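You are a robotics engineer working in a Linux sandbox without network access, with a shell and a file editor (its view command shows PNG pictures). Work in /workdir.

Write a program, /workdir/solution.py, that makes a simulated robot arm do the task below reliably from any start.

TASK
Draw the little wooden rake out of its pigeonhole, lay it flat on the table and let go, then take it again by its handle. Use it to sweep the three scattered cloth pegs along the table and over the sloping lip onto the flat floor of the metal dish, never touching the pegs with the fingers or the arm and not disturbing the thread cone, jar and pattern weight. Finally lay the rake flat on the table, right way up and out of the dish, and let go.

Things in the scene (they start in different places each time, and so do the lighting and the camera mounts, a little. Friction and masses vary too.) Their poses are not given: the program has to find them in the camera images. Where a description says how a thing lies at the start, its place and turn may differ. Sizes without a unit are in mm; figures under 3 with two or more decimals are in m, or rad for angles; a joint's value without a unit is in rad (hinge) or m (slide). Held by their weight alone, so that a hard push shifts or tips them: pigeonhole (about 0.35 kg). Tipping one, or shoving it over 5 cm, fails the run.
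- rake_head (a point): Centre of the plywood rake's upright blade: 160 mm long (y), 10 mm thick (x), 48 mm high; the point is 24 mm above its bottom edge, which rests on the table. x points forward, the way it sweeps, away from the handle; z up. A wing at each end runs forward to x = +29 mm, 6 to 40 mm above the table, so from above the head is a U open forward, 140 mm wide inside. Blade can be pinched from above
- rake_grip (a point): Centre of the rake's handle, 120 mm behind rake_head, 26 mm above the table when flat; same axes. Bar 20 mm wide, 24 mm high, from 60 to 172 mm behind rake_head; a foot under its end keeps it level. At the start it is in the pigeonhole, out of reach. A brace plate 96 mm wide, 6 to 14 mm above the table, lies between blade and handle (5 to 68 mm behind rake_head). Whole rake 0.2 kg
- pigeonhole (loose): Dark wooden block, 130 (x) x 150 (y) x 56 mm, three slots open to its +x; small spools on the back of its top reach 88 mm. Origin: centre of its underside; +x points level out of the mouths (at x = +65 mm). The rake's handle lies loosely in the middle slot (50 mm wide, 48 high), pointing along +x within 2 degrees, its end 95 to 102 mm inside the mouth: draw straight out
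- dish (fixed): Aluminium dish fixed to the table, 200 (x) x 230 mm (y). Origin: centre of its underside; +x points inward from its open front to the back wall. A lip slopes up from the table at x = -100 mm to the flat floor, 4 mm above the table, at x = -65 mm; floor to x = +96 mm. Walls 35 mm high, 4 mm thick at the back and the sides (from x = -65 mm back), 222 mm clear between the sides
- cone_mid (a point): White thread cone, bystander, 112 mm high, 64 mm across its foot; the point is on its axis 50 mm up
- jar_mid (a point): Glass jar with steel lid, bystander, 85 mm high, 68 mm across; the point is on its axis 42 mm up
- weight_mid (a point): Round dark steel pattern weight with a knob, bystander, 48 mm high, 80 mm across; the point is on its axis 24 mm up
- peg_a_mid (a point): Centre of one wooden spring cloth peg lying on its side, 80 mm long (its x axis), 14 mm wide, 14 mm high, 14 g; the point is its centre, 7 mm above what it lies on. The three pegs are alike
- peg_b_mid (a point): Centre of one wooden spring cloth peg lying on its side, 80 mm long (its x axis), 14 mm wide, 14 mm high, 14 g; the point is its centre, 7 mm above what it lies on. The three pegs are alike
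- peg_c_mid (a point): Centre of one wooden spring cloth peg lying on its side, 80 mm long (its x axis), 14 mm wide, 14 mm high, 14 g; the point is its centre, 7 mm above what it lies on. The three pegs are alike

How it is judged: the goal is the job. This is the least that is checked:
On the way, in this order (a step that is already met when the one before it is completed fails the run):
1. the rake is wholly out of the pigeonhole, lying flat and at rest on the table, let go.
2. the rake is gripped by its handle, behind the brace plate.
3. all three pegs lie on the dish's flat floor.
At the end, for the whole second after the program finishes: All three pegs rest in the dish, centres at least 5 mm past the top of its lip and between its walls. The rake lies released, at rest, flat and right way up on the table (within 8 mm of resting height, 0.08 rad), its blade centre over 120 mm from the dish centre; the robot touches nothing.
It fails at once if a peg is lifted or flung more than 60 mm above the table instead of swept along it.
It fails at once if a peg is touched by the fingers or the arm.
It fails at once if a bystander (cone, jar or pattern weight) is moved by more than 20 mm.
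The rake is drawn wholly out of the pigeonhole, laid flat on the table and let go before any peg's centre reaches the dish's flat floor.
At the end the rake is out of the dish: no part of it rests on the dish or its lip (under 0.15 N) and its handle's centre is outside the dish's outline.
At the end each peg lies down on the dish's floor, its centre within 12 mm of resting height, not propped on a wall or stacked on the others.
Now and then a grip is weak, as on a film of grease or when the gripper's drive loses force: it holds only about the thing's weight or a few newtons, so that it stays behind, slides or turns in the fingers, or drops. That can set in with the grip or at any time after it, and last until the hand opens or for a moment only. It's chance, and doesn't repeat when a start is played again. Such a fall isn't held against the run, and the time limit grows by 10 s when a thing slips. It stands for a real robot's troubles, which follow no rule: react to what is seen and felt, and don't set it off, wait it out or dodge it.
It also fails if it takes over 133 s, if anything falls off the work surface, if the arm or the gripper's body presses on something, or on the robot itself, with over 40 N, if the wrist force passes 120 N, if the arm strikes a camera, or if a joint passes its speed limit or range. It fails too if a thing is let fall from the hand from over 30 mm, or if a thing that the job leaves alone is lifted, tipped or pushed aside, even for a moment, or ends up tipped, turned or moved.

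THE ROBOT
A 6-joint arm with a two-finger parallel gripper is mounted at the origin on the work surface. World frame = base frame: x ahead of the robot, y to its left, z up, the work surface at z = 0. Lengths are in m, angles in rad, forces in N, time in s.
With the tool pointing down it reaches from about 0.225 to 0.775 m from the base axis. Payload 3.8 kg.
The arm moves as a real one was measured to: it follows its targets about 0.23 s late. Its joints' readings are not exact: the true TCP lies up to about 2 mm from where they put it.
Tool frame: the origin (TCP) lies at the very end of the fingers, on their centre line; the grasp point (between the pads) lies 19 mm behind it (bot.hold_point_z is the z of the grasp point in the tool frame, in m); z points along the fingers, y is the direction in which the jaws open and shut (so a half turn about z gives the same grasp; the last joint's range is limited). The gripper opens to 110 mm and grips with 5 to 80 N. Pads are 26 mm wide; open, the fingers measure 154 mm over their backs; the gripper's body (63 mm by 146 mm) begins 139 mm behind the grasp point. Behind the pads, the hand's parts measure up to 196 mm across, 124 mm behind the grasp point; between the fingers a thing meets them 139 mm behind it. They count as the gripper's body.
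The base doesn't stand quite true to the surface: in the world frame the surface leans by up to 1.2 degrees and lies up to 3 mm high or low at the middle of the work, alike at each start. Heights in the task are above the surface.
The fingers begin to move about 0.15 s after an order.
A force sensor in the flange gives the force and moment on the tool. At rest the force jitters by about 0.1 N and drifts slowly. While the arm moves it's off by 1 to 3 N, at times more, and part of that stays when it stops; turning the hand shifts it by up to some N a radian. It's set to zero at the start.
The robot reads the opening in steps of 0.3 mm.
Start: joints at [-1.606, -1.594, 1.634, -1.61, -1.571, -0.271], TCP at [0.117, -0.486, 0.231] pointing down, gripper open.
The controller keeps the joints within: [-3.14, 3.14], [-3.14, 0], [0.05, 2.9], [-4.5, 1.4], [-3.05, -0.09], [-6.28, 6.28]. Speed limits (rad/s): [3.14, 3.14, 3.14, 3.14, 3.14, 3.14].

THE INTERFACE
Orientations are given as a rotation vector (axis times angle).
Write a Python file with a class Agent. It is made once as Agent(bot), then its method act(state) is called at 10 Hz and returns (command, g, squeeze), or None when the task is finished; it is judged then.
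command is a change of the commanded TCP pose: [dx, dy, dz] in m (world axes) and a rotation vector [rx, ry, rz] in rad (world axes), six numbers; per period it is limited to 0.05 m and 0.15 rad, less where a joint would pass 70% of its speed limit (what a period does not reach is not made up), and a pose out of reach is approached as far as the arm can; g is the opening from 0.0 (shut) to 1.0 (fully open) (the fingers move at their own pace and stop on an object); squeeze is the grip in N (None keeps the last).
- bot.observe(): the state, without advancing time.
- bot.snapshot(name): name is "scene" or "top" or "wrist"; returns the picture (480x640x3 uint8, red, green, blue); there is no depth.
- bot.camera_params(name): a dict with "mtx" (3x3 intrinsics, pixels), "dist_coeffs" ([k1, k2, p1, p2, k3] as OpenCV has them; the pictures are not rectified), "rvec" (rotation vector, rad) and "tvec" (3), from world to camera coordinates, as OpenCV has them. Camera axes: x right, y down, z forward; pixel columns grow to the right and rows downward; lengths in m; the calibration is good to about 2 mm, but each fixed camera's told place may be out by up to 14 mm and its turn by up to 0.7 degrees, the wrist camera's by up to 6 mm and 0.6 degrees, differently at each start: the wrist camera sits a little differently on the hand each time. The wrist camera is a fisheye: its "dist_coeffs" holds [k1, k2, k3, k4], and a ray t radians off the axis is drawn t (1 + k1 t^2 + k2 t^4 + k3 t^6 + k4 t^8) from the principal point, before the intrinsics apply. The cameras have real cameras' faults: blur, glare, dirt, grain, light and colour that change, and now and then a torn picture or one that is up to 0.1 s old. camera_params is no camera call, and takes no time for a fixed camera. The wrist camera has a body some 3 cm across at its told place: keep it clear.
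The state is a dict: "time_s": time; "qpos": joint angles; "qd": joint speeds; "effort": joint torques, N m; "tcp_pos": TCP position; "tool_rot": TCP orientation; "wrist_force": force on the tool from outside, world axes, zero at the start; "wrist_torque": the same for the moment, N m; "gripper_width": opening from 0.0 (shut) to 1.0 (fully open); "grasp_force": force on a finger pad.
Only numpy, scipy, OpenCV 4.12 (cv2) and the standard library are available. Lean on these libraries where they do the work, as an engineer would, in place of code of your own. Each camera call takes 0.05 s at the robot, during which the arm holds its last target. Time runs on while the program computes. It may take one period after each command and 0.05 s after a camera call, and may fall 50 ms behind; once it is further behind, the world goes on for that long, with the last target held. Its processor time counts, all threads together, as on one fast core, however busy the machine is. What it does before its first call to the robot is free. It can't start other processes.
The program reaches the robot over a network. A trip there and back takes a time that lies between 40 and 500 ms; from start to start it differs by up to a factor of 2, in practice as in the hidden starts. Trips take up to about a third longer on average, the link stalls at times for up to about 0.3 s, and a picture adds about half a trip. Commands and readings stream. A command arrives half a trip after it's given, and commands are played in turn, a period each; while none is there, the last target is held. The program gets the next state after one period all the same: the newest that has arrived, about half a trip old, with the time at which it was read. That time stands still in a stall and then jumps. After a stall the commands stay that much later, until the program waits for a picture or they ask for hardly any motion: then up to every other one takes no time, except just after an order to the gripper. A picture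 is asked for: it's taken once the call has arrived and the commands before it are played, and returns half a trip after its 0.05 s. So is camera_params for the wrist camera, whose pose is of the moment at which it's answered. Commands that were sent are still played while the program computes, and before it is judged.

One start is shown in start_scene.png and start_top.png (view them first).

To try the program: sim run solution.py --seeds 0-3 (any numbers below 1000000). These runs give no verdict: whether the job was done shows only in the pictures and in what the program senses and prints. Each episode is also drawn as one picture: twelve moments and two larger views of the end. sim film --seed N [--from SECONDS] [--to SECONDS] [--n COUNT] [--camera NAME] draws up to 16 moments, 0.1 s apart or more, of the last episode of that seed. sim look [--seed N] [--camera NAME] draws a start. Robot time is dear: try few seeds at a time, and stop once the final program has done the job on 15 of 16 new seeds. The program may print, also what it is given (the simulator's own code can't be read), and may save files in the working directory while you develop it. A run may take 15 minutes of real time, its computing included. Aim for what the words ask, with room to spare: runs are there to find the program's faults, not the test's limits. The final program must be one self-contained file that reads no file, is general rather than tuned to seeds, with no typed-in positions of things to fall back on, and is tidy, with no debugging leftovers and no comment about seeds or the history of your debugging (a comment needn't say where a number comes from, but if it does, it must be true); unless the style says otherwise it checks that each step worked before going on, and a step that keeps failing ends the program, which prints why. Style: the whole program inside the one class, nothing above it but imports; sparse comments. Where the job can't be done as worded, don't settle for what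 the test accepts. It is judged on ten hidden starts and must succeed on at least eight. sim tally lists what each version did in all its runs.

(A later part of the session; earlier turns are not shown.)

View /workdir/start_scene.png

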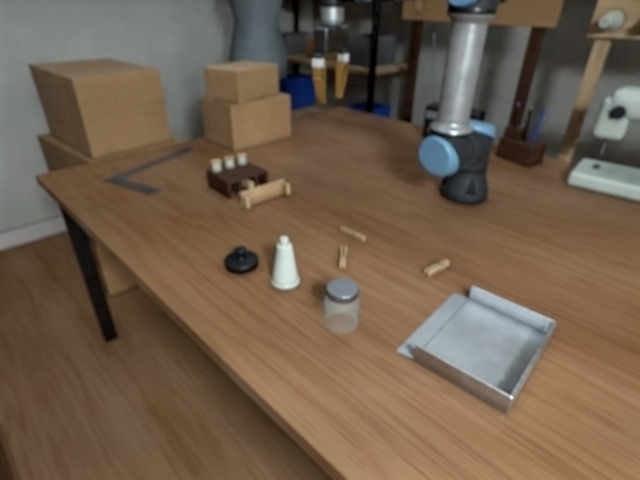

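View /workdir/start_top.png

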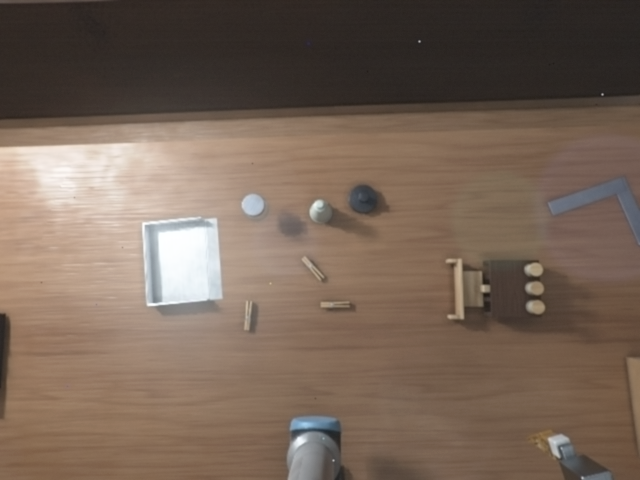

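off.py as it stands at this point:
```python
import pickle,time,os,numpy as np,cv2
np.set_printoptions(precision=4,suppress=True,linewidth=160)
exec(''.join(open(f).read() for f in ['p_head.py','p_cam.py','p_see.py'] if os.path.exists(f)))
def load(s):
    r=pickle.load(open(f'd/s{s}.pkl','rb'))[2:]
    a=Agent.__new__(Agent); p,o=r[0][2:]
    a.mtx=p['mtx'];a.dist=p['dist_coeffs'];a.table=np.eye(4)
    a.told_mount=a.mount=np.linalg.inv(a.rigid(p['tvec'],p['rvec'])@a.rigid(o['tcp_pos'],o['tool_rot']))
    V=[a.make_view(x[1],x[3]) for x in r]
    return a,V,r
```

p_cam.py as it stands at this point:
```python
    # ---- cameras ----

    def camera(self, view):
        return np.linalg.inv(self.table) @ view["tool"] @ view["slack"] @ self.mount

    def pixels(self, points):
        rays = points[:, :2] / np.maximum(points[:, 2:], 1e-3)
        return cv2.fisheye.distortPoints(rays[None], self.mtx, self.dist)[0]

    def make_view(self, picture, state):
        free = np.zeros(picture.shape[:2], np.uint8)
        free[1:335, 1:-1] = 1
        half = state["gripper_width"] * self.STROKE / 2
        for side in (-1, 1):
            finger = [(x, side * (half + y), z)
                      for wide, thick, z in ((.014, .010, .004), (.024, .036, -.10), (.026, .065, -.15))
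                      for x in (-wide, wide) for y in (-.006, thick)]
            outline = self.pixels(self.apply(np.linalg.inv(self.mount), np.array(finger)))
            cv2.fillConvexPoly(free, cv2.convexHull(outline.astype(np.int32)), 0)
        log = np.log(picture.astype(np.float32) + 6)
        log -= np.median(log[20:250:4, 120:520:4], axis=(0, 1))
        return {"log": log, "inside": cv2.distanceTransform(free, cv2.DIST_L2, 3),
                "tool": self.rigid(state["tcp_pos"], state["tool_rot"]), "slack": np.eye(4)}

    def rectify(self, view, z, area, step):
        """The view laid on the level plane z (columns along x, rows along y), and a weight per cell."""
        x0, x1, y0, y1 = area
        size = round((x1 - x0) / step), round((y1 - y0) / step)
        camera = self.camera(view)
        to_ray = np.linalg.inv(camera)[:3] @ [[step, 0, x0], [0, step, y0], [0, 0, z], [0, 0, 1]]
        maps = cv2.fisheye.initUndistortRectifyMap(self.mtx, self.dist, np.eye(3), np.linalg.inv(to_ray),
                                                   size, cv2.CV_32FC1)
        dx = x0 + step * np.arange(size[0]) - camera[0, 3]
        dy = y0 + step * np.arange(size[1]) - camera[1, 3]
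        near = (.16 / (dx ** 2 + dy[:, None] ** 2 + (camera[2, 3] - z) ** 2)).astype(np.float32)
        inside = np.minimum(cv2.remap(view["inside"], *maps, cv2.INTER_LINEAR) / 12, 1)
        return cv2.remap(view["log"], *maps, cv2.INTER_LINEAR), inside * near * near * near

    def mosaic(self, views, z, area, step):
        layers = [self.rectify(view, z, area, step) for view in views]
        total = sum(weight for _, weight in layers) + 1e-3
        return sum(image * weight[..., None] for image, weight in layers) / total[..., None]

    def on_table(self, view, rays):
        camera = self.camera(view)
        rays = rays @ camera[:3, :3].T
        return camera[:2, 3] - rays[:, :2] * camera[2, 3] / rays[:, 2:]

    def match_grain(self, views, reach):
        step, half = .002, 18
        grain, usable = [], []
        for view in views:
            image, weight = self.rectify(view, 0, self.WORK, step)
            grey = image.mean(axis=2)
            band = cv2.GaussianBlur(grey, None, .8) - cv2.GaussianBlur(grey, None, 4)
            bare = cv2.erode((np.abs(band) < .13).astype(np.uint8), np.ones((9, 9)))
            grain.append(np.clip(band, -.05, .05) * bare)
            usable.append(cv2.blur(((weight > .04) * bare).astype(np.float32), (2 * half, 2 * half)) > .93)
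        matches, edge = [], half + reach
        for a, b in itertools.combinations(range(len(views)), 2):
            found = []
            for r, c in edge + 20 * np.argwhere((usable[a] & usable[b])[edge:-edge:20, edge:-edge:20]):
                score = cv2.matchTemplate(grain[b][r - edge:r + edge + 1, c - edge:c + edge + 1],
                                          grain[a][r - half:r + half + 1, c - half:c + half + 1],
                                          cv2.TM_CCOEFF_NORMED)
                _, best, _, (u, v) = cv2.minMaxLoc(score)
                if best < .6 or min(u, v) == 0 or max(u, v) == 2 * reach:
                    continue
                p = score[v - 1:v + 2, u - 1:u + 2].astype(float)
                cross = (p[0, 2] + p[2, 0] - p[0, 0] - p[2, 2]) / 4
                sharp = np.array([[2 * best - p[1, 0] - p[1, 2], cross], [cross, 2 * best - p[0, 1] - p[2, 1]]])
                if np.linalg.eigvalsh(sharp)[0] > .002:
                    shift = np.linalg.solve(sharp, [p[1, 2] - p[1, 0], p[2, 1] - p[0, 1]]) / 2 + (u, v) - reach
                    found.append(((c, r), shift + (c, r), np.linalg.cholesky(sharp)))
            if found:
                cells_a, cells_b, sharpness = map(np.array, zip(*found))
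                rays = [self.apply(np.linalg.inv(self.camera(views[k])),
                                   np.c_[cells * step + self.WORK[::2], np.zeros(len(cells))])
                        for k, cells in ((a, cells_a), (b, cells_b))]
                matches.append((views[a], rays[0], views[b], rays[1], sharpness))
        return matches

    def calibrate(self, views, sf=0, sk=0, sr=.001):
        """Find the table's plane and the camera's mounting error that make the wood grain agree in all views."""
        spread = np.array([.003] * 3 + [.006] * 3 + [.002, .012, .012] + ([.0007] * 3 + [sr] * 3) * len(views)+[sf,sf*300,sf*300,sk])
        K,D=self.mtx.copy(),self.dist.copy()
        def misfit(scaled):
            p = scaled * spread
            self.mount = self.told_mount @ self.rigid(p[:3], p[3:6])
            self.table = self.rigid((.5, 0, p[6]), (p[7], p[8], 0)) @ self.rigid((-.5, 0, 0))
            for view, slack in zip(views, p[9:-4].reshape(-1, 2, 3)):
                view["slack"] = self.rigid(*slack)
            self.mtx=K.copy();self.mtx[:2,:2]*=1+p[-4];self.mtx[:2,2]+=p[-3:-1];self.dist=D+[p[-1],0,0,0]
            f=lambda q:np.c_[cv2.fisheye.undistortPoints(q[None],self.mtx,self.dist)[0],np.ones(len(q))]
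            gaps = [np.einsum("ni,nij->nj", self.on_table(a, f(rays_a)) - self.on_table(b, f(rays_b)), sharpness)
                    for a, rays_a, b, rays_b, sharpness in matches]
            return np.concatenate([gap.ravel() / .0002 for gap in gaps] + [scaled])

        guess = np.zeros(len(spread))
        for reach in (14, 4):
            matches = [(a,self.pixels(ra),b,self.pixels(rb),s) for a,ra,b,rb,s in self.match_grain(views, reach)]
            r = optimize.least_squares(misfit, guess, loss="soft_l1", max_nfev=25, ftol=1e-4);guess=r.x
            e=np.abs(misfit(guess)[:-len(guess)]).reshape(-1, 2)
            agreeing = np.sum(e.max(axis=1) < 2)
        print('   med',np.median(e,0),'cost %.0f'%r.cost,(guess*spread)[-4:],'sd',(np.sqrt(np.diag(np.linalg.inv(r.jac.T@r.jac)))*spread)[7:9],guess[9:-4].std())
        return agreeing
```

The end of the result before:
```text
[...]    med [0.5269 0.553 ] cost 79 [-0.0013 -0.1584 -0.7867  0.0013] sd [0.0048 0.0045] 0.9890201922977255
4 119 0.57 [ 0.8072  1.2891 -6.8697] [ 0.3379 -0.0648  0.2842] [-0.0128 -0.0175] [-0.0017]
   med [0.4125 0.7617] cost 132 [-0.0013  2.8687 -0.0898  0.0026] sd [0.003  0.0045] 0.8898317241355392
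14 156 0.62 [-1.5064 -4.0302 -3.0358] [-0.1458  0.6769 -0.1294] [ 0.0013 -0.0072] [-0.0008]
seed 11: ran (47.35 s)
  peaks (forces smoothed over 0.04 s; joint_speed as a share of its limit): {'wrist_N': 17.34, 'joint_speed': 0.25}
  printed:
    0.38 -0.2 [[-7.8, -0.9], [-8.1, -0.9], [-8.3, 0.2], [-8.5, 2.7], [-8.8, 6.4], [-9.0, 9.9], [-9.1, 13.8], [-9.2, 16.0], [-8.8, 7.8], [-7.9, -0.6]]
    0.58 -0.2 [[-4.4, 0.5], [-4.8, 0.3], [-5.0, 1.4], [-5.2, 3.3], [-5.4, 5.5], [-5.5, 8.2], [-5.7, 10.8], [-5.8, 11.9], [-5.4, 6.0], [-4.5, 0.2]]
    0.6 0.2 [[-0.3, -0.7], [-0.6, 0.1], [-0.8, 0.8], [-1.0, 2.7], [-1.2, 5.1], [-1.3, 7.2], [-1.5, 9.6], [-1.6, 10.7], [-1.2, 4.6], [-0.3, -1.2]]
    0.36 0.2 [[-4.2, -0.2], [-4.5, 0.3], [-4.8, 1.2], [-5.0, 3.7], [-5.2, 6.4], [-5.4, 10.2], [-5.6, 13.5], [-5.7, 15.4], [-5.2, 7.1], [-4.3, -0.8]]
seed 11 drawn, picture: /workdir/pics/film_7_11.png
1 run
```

```bash
cd /workdir; python3 - <<'E'
s=open('p_cam.py').read()
i=s.index("    def calibrate")
s=s[:i]+'''    def calibrate(self, views, fit_table):
        """Find the camera's mounting error (and the table's plane) that makes the wood grain agree in all views."""
        spread = np.array([.003] * 3 + [.006] * 3 + [.003, .012, .012] + ([.0007] * 3 + [.001] * 3) * len(views))

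        def misfit(scaled):
            p = scaled * spread
            self.mount = self.told_mount @ self.rigid(p[:3], p[3:6])
            if fit_table:
                self.table = self.rigid((.5, 0, p[6]), (p[7], p[8], 0)) @ self.rigid((-.5, 0, 0))
            for view, slack in zip(views, p[9:].reshape(-1, 2, 3)):
                view["slack"] = self.rigid(*slack)
            gaps = [np.einsum("ni,nij->nj", self.on_table(a, rays_a) - self.on_table(b, rays_b), sharpness)
                    for a, rays_a, b, rays_b, sharpness in matches]
            return np.concatenate([gap.ravel() / .0002 for gap in gaps] + [scaled])

        guess = np.zeros(len(spread))
        for reach in (14, 4):
            matches = self.match_grain(views, reach)
            guess = optimize.least_squares(misfit, guess, loss="soft_l1", max_nfev=20, ftol=1e-3).x
            misfit(guess)

'''
s=s.replace("(.024, .036, -.10), (.026, .065, -.15)","(.020, .034, -.10), (.020, .050, -.15)")
open('p_cam.py','w').write(s)
s=open('off.py').read()
s+='''
def cal(s):
    a,V,r=load(s); a.table=a.rigid((.5,0,-.004),(.0096,-.0166,0))@a.rigid((-.5,0,0)); a.calibrate(V,False); return a,V,r
'''
open('off.py','w').write(s)
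E
cat > t4.py <<'E'
from off import *
out=[]
for s in (11,9,20,4,14):
    a,V,r=cal(s);e=np.linalg.inv(a.told_mount)@a.mount;print(e[:3,3]*1e3,np.degrees(cv2.Rodrigues(e[:3,:3])[0].ravel()))
    m=a.mosaic(V,.014,a.WORK,.002)
    out.append(np.vstack([np.clip(100+m@w,0,255).astype('u1')[40:-40] for w in ([-350,700,-350],[-150,0,150],[0,150,0])]))
cv2.imwrite('m.png',np.hstack(out))
E
python3 t4.py
```

View /workdir/m.png

```text
[-0.1288 -4.7368 -5.8733] [ 0.1427 -0.5101 -0.2532]
[-2.1127 -2.0967  0.6154] [-0.2631 -0.0569 -0.2133]
[-0.2762 -0.723  -0.9229] [0.3859 0.1457 0.0673]
[ 0.3334  1.2312 -6.2123] [0.1776 0.0048 0.31  ]
[-1.8682 -2.8729 -1.1834] [ 0.0438  0.1711 -0.0606]
```

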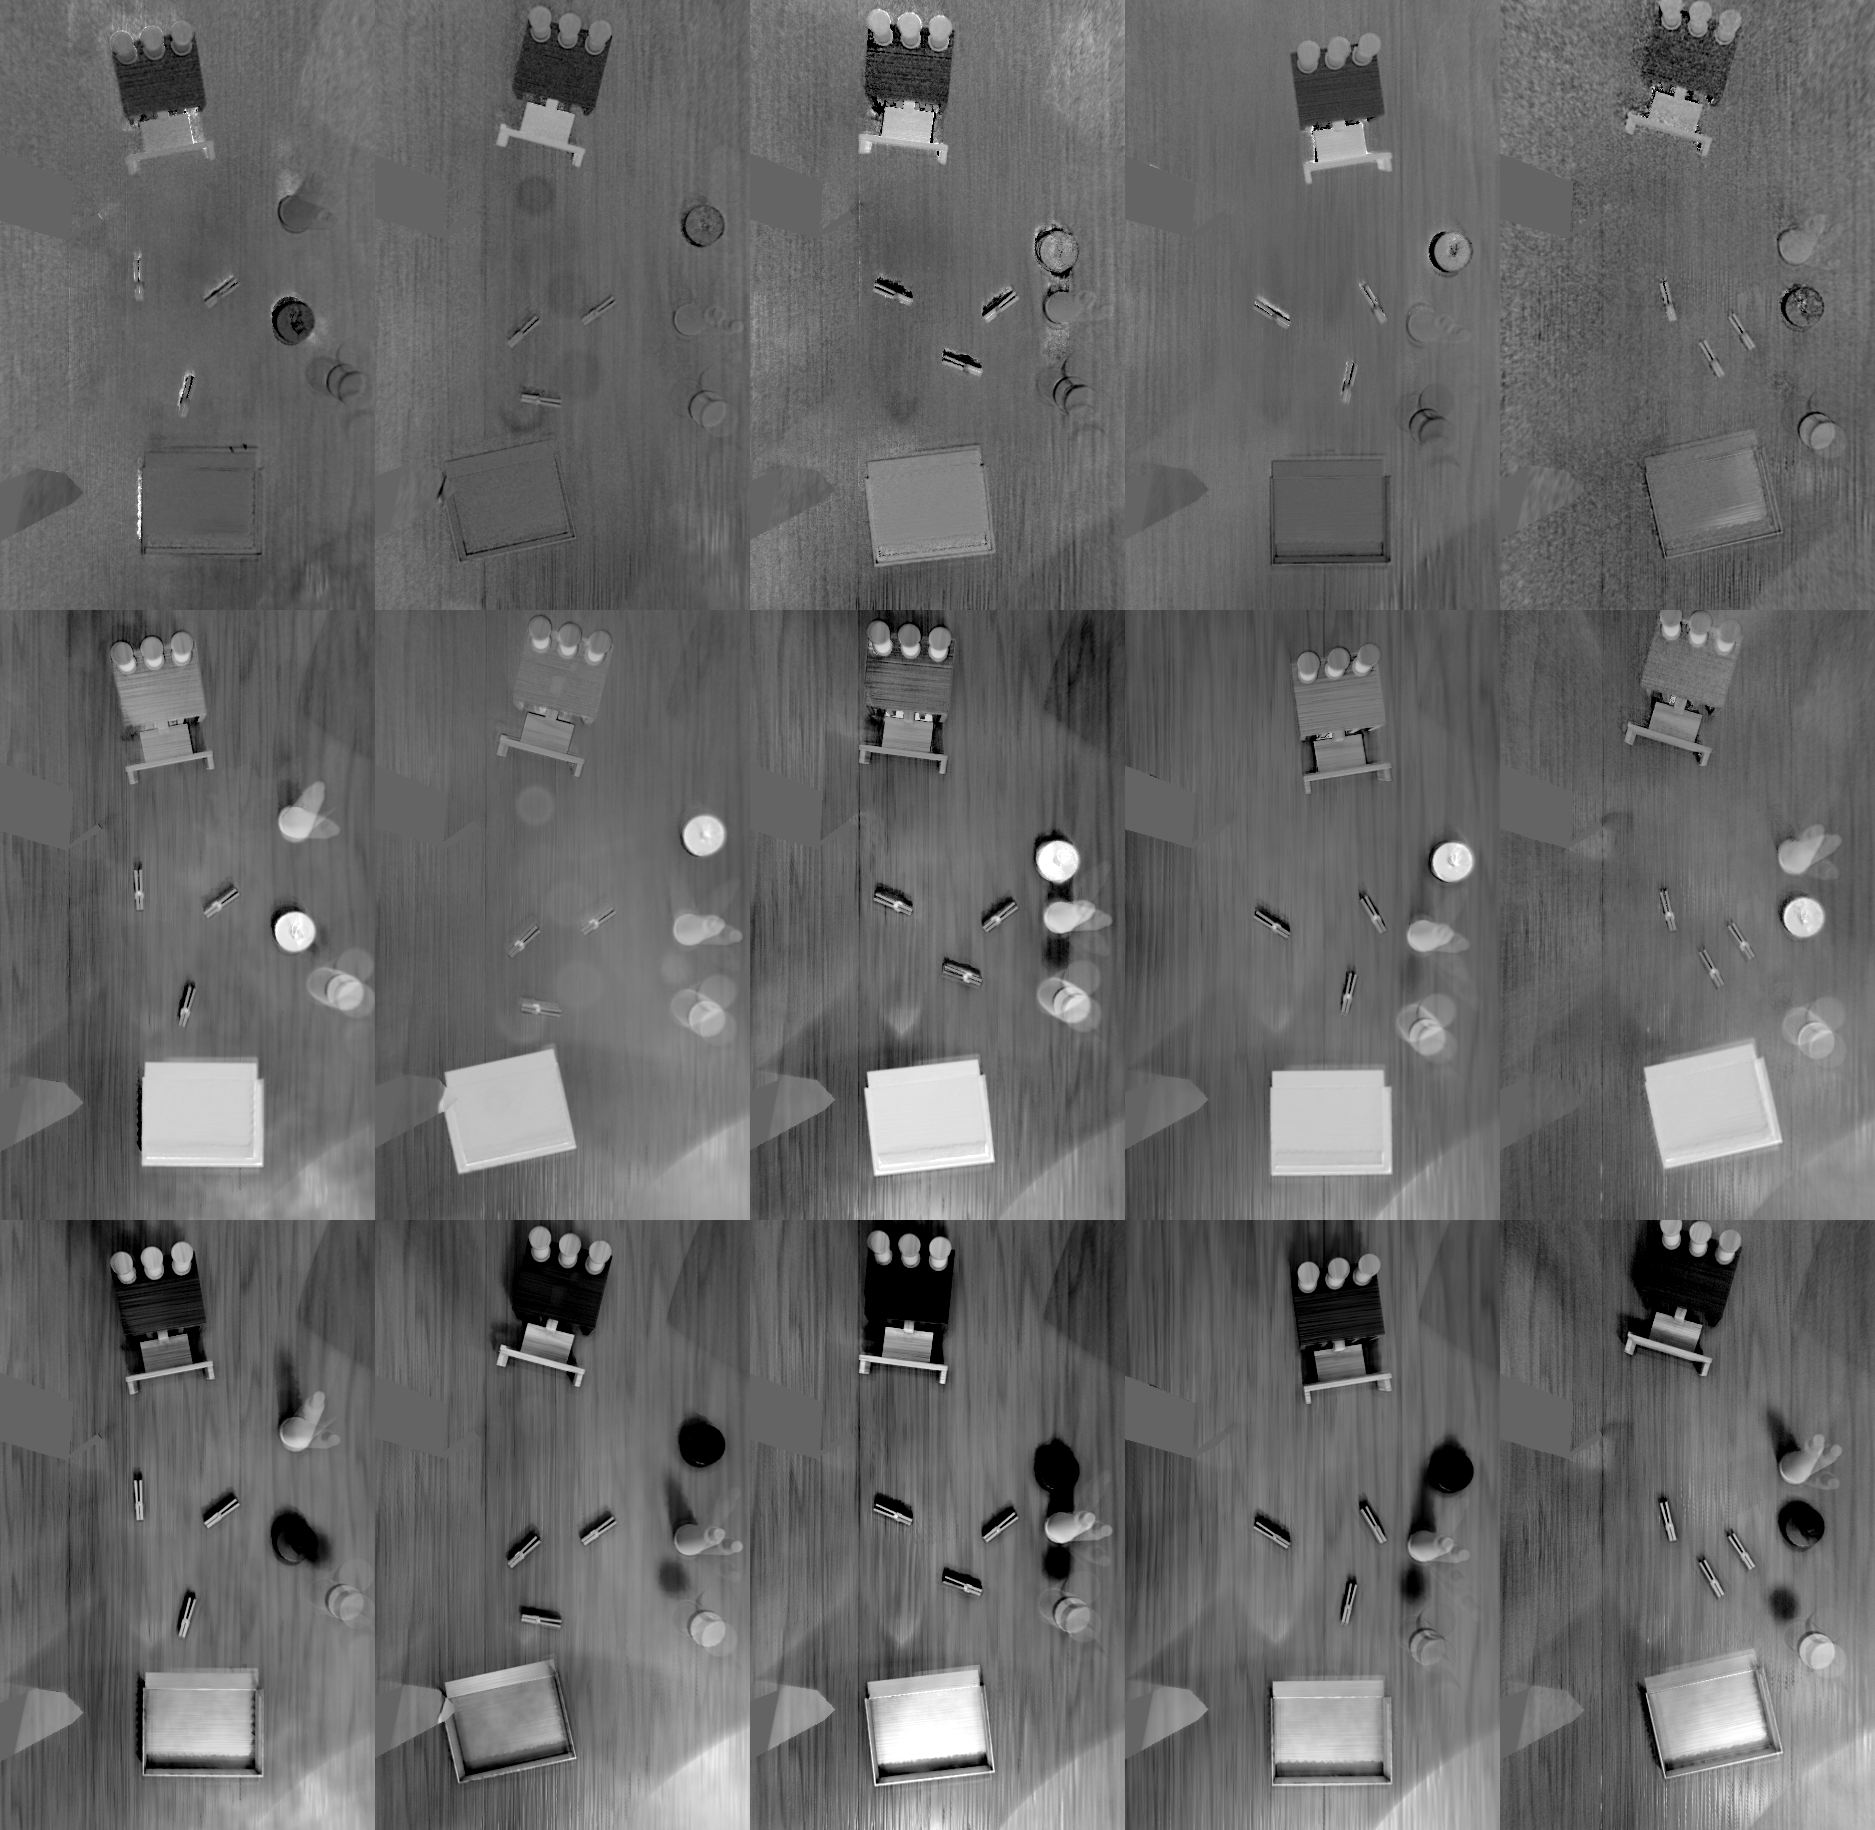

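```bash
cd /workdir; cat > p_head.py <<'E'
import itertools

import cv2
import numpy as np
from scipy import ndimage, optimize
from scipy.spatial.transform import Rotation


class Agent:
    """Draws the rake out, takes it by the handle and sweeps the pegs into the dish.

    Plans are made in the table's own frame. A place is (x, y, heading), a hand pose (x, y, z, yaw).
    """

    WORK = (.15, .90, -.72, .66)
    SCAN = ((.43, -.22, .22, 2.35), (.55, -.02, .22, 3.14), (.41, -.05, .20, 4.2), (.47, .28, .21, 4.6))

    # Boxes: x from, x to, y from, y to, z from, z to.
    RAKE = np.array([(-5, 5, -80, 80, 0, 48), (5, 29, -80, -70, 6, 40), (5, 29, 70, 80, 6, 40),
                     (-68, -5, -48, 48, 6, 14), (-172, -60, -10, 10, 14, 38)]) / 1000
    DISH = np.array([(-65, 100, -115, -111, 0, 35), (-65, 100, 111, 115, 0, 35), (96, 100, -111, 111, 0, 35),
                     (-65, 96, -111, 111, 3, 4), (-100, -65, -111, 111, 0, 1)]) / 1000
    PIGEONHOLE = np.array([(-65, 65, -75, 75, 0, 56)]) / 1000
    PEG = np.array([(-40, 40, -7, 7, 0, 14)]) / 1000

    # Weights on log red, green and blue.
    YELLOW = np.float32([-.7, 1.1, -.4])
    GREY = np.float32([-1, 0, 1])
    LIGHT = np.float32([0, 1, 0])

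    STROKE = .110
    SQUEEZE = 45
    GRIP_BACK = .105
    GRIP_HEIGHT = .016
    SKIM = .002
    CARRY = .026

    class Trouble(Exception):
        pass

    # ---- geometry ----

    @staticmethod
    def rigid(shift, turn=(0, 0, 0)):
        matrix = np.eye(4)
        matrix[:3, :3] = cv2.Rodrigues(np.array(turn, float))[0]
        matrix[:3, 3] = shift
        return matrix

    @staticmethod
    def apply(matrix, points):
        return points @ matrix[:3, :3].T + matrix[:3, 3]

    @staticmethod
    def wrap(angle):
        return (angle + np.pi) % (2 * np.pi) - np.pi

    def frame(self, place, z=0):
        return self.rigid((place[0], place[1], z), (0, 0, place[2]))

    @staticmethod
    def place_of(frame):
        return np.array([frame[0, 3], frame[1, 3], np.arctan2(frame[1, 0], frame[0, 0])])

    @staticmethod
    def point(place, local=0):
        """A point given in a place's own axes, on the table. Plane points are complex numbers."""
        return place[..., 0] + 1j * place[..., 1] + local * np.exp(1j * place[..., 2])

    @staticmethod
    def local(place, point):
        return (point - place[..., 0] - 1j * place[..., 1]) * np.exp(-1j * place[..., 2])

    def shifted(self, place, local, turn=0):
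        point = self.point(place, local)
        return np.stack(np.broadcast_arrays(point.real, point.imag, place[..., 2] + turn), axis=-1)

    @staticmethod
    def outside(boxes, points):
        """Signed distance from the boxes' outline, seen from above."""
        gaps = []
        for x0, x1, y0, y1 in boxes[:, :4]:
            dx, dy = np.maximum(x0 - points.real, points.real - x1), np.maximum(y0 - points.imag, points.imag - y1)
            gaps.append(np.where((dx > 0) & (dy > 0), np.sqrt(dx * dx + dy * dy), np.maximum(dx, dy)))
        return np.min(gaps, axis=0)

E
cat > p_see.py <<'E'
    # ---- finding things ----

    def stamps(self, paint, radius, step, angles):
        """Turned kernels that give the mean where paint is positive less the mean where it is negative."""
        ticks = step * np.arange(-round(radius / step), round(radius / step) + 1)
        for angle in angles:
            value = paint((ticks + 1j * ticks[:, None]) * np.exp(-1j * angle))
            plus, minus = np.maximum(value, 0), np.maximum(-value, 0)
            yield (plus / plus.sum() - minus / minus.sum()).astype(np.float32)

    def search(self, image, area, step, paint, radius, angles, allowed=None):
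        scores = np.array([cv2.filter2D(image, -1, stamp) for stamp in self.stamps(paint, radius, step, angles)])
        cells = self.cells(image, area, step)
        if allowed:
            scores *= allowed(cells)
        k, r, c = np.unravel_index(scores.argmax(), scores.shape)
        return np.array([cells[r, c].real, cells[r, c].imag, angles[k]]), scores[k, r, c]

    @staticmethod
    def cells(image, area, step):
        rows, columns = np.indices(image.shape[:2])
        return area[0] + step * columns + 1j * (area[2] + step * rows)

    @staticmethod
    def ringed(distance, ring):
        return np.clip(-distance / .002, -1, 1) * (distance < ring)

    def visible_edges(self, boxes, eye):
        points, tangents = [], []
        for box in boxes.reshape(-1, 3, 2):
            for axis in range(3):
                ticks = [np.arange(box[k, 0] + .003, box[k, 1] - .002, .004) if k == axis else box[k] for k in range(3)]
                edge = list(itertools.product(*ticks))
                points += edge
                tangents += [np.eye(3)[axis]] * len(edge)
        points, tangents = np.array(points), np.array(tangents)
        cuts = (boxes.reshape(-1, 1, 3, 2) + (1e-4, -1e-4) - points[..., None]) / (eye - points + 1e-9)[..., None]
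        hidden = (np.maximum(cuts.min(axis=3).max(axis=2), 0) < cuts.max(axis=3).min(axis=2)).any(axis=0)
        return points[~hidden], tangents[~hidden]

    def fit_edges(self, views, boxes, frame, axes=(0, 1, 5), reach=.012):
        """Move a box model along the given axes of its own (shifts 0-2, turns 3-5) onto the pictures' edges."""
        basis = np.diag([1, 1, 1, 8, 8, 8])[list(axes)]
        offsets = np.arange(-30, 30.1, .5)
        for span in (reach, reach / 4):
            profiles, slopes, weights = [], [], []
            for view in views:
                to_camera = np.linalg.inv(self.camera(view)) @ frame
                eye = np.linalg.inv(to_camera)[:3, 3]
                points, tangents = self.visible_edges(boxes, eye)
                at = self.pixels(self.apply(to_camera, points))
                along = self.pixels(self.apply(to_camera, points + .001 * tangents)) - at
                length = np.linalg.norm(along, axis=1) + 1e-9
                normal = along[:, ::-1] * (1, -1) / length[:, None]
                line = (at[:, None] + offsets[:, None] * normal[:, None]).astype(np.float32)
                strip = sum(cv2.remap(view["log"], line + np.float32(k * along[:, None]), None, cv2.INTER_LINEAR)
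                            for k in (-1.3, 0, 1.3)) / 3
                change = np.linalg.norm(ndimage.gaussian_filter1d(strip, 1.3, axis=1, order=1), axis=2)
                inside = cv2.remap(view["inside"], line, None, cv2.INTER_LINEAR)
                profiles.append(change / (change + .08) * (inside > 2))
                weights.append(length ** 2 * (inside[:, len(offsets) // 2] > 6))
                nudged = [self.pixels(self.apply(to_camera @ self.rigid(*(.001 * b).reshape(2, 3)), points))
                          for b in basis]
                slopes.append(np.sum((np.array(nudged) - at) * normal, axis=2).T / .001)
            profiles, slopes, weights = map(np.concatenate, (profiles, slopes, weights))
            profiles, slopes, weights = profiles[weights > 0], slopes[weights > 0], weights[weights > 0]
            if len(weights) < 40:
                return frame, 0
            trials = np.array(list(itertools.product(np.linspace(-span, span, 17), repeat=len(axes))))
            columns = np.clip(np.rint(2 * (trials @ slopes.T - offsets[0])).astype(int), 0, len(offsets) - 1)
            scores = profiles[np.arange(len(weights)), columns] @ weights / weights.sum()
            frame = frame @ self.rigid(*(trials[scores.argmax()] @ basis).reshape(2, 3))
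        return frame, scores.max()

    def find_rake(self, views):
        image = np.clip(self.mosaic(views, .025, self.WORK, .004) @ self.YELLOW, -.03, .25)
        place, contrast = self.search(image, self.WORK, .004,
                                      lambda p: self.ringed(self.outside(self.RAKE, p), .025) * (p.real > -.09),
                                      .12, np.radians(np.arange(-90, 270, 6)))
        frame, score = self.fit_edges(views, self.RAKE, self.frame(place))
        self.note("rake", place, contrast, self.place_of(frame), score)
        return self.place_of(frame) if contrast > .03 and score > .3 else None

    def find_pigeonhole(self, views):
        guess = self.shifted(self.rake, -.1385)
        image = np.clip(-self.mosaic(views, .056, self.WORK, .004) @ (self.LIGHT + 3 * self.YELLOW), 0, 1.5)
        place, contrast = self.search(image, self.WORK, .004,
                                      lambda p: self.ringed(self.outside(self.PIGEONHOLE, p), .02) * (p.real > -.02),
                                      .13, [guess[2]], lambda p: np.abs(p - self.point(guess)) < .02)
        frame, score = self.fit_edges(views, self.PIGEONHOLE, self.frame(place), reach=.006)
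        self.note("pig", self.local(self.rake, self.point(place)), contrast, self.local(self.rake, self.point(self.place_of(frame))), score)
        return self.place_of(frame) if contrast > .1 else None

    def find_dish(self, views):
        outline = np.array([(-.1, .1, -.115, .115)])
        image = self.mosaic(views, .015, self.WORK, .004) @ self.GREY
        inward = np.radians(np.arange(0, 180, 4))
        place, contrast = self.search(image, self.WORK, .004, lambda p: self.ringed(self.outside(outline, p), .02),
                                      .18, inward)
        if self.local(place, self.point(self.rake)).real > 0:
            place[2] -= np.pi
        frame, score = self.fit_edges(views, self.DISH, self.frame(place))
        self.note("dish", place, contrast, self.place_of(frame), score)
        return self.place_of(frame) if contrast > .1 and score > .25 else None

    def find_bystanders(self, views):
        """The weight, the jar and the cone, as (centre, radius): discs that are grey in every view."""
        found = []

        def allowed(p):
            between = (p.imag - self.pigeonhole[1]) * (p.imag - self.dish[1]) < 0
            taken = [self.outside(boxes, self.local(place, p)) < .03 for boxes, place in
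                     ((self.DISH, self.dish), (self.PIGEONHOLE, self.pigeonhole), (self.RAKE, self.rake))]
            return between & ~np.any(taken + [np.abs(p - centre) < radius + .03 for centre, radius in found], axis=0)

        for z, radius, colour in ((.012, .040, self.GREY - self.LIGHT / 2), (.083, .034, self.GREY),
                                  (.008, .032, self.GREY + self.LIGHT / 4)):
            layers = [self.rectify(view, z, self.WORK, .003) for view in views]
            hull = np.min([np.where(weight > .02, image @ colour, np.inf) for image, weight in layers], axis=0)
            hull = np.maximum(np.nan_to_num(hull, posinf=0), 0)
            place, contrast = self.search(hull, self.WORK, .003, lambda p: self.ringed(np.abs(p) - radius, .012),
                                          .055, [0], allowed)
            self.note("by", place, contrast)
            if contrast < .1:
                return None
            found.append((self.point(place), radius))
        return found

    def find_pegs(self, views, area):
        """Peg candidates in the area as (score, place), best first."""
        step, angles = .0015, np.radians(np.arange(0, 180, 6))
        image = self.mosaic(views, .014, area, step)
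        cells = self.cells(image, area, step)
        light = image @ self.LIGHT
        light = np.clip(light - cv2.GaussianBlur(light, None, 4), -.4, .4)

        def prong(p):
            return np.cos(np.clip(p.imag - .0047, -.0071, .0071) * 2 * np.pi / .0095) * (np.abs(p.real) < .04)

        scores = np.array([np.minimum(cv2.filter2D(light, -1, stamp), cv2.filter2D(light, -1, stamp[::-1, ::-1]))
                           for stamp in self.stamps(prong, .042, step, angles)])
        found = []
        for _ in range(5):
            k, r, c = np.unravel_index(scores.argmax(), scores.shape)
            place = np.array([cells[r, c].real, cells[r, c].imag, angles[k]])
            found.append((scores[k, r, c], place))
            scores[:, self.outside(self.PEG * (1.6, 1.6, 1, 1, 1, 1), self.local(place, cells)) < .005] = 0
        return found

    def note(self, *a): print('  ',*[np.round(x,4) if not isinstance(x,str) else x for x in a])
E
cat >> off.py <<'E'
def draw(a,v,im,things):
    im=cv2.resize(im[...,::-1],None,fx=1.5,fy=1.5)
    for b,f in things:
        T=np.linalg.inv(a.camera(v))@f
        p=a.visible_edges(b,np.linalg.inv(T)[:3,3])[0] if b.shape[1]==6 else b
        for q in a.pixels(a.apply(T,p)): cv2.circle(im,tuple(np.rint((q+.5)*1.5-.5).astype(int)),1,(0,255,0),-1)
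    return im
def circ(r,z): t=np.linspace(0,6.28,40);return np.c_[r*np.cos(t),r*np.sin(t),t*0+z]
E
cat > t5.py <<'E'
from off import *
cv2.setNumThreads(1)
out=[]
for s in (11,9,20,4,14):
    a,V,r=cal(s);V=V[:4];T=[time.process_time()];tk=lambda:T.append(time.process_time())
    a.rake=a.find_rake(V);tk();a.pigeonhole=a.find_pigeonhole(V);tk();a.dish=a.find_dish(V);tk();by=a.find_bystanders(V);tk()
    P=a.find_pegs(V,(.25,.75,-.2,.3));tk();print(s,np.diff(T),[round(float(p[0]),3) for p in P])
    th=[(a.RAKE,a.frame(a.rake)),(a.PIGEONHOLE,a.frame(a.pigeonhole)),(a.DISH,a.frame(a.dish))]+[(a.PEG,a.frame(p[1])) for p in P[:3]]+[(circ(q,z),a.frame((c.real,c.imag,0))) for (c,q),z in zip(by,(.01,.085,0))]
    out.append(np.hstack([draw(a,V[0],r[0][1],th)[:380,330:780],draw(a,V[1],r[1][1],th)[:380],draw(a,V[2],r[2][1],th)[:380,250:850]]))
cv2.imwrite('m.png',np.vstack(out))
E
OMP_NUM_THREADS=1 python3 t5.py
```

View /workdir/m.png

```text
   rake [ 0.49   -0.336   1.3614] 0.0919 [ 0.489  -0.3373  1.3854] 0.5912
   pig (-0.1202-0.0033j) 0.4661 (-0.1205-0.0059j) 0.456
   dish [0.55   0.368  1.6057] 0.5952 [0.5528 0.3636 1.5817] 0.5627
   by [0.741 0.    0.   ] 0.9459
   by [0.801 0.111 0.   ] 0.5655
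   by [ 0.744 -0.213  0.   ] 0.513
11 [0.3098 0.0632 0.3254 0.088  0.3269] [0.481, 0.481, 0.392, 0.136, 0.084]
   rake [ 0.486  -0.352   1.7802] 0.1227 [ 0.4846 -0.3565  1.8372] 0.6141
   pig (-0.1192+0.0021j) 0.6412 (-0.1181+0.0015j) 0.4054
   dish [0.414  0.36   1.3963] 0.5733 [0.4152 0.356  1.3603] 0.6364
   by [ 0.807 -0.192  0.   ] 0.8689
   by [0.78  0.156 0.   ] 0.4841
   by [0.78 0.   0.  ] 0.3537
9 [0.255  0.0626 0.2687 0.0864 0.3251] [0.468, 0.453, 0.337, 0.089, 0.085]
   rake [ 0.462  -0.348   1.6755] 0.1615 [ 0.4603 -0.3531  1.6965] 0.6738
   pig (-0.1192+0.0053j) 0.8658 (-0.1183+0.0071j) 0.51
   dish [0.502  0.372  1.4661] 0.6628 [0.5055 0.3694 1.4511] 0.6653
   by [ 0.765 -0.138  0.   ] 1.3526
   by [0.762 0.132 0.   ] 0.7049
   by [ 0.774 -0.027  0.   ] 0.5512
20 [0.252  0.0611 0.305  0.0887 0.3289] [0.51, 0.484, 0.418, 0.153, 0.121]
   rake [ 0.586  -0.316   1.3614] 0.1218 [ 0.5845 -0.318   1.4154] 0.5977
   pig (-0.1195-0j) 0.5846 (-0.1229-0.0013j) 0.4382
   dish [0.562  0.384  1.5359] 0.4804 [0.5585 0.3804 1.5599] 0.5416
   by [ 0.807 -0.138  0.   ] 1.0786
   by [0.729 0.186 0.   ] 0.5269
   by [0.75  0.012 0.   ] 0.3189
4 [0.2673 0.0611 0.3762 0.0885 0.3312] [0.469, 0.456, 0.447, 0.135, 0.104]
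   rake [ 0.486 -0.376  1.885] 0.1118 [ 0.4887 -0.3795  1.861 ] 0.6219
   pig (-0.1201+0.0053j) 0.4028 (-0.1167+0.0019j) 0.4398
   dish [0.57   0.352  1.3265] 0.4414 [0.5694 0.3464 1.3415] 0.5316
   by [ 0.756 -0.027  0.   ] 0.7157
   by [0.756 0.195 0.   ] 0.4585
   by [ 0.744 -0.144  0.   ] 0.3372
14 [0.2565 0.0629 0.3029 0.0892 0.3327] [0.495, 0.494, 0.371, 0.118, 0.097]
```

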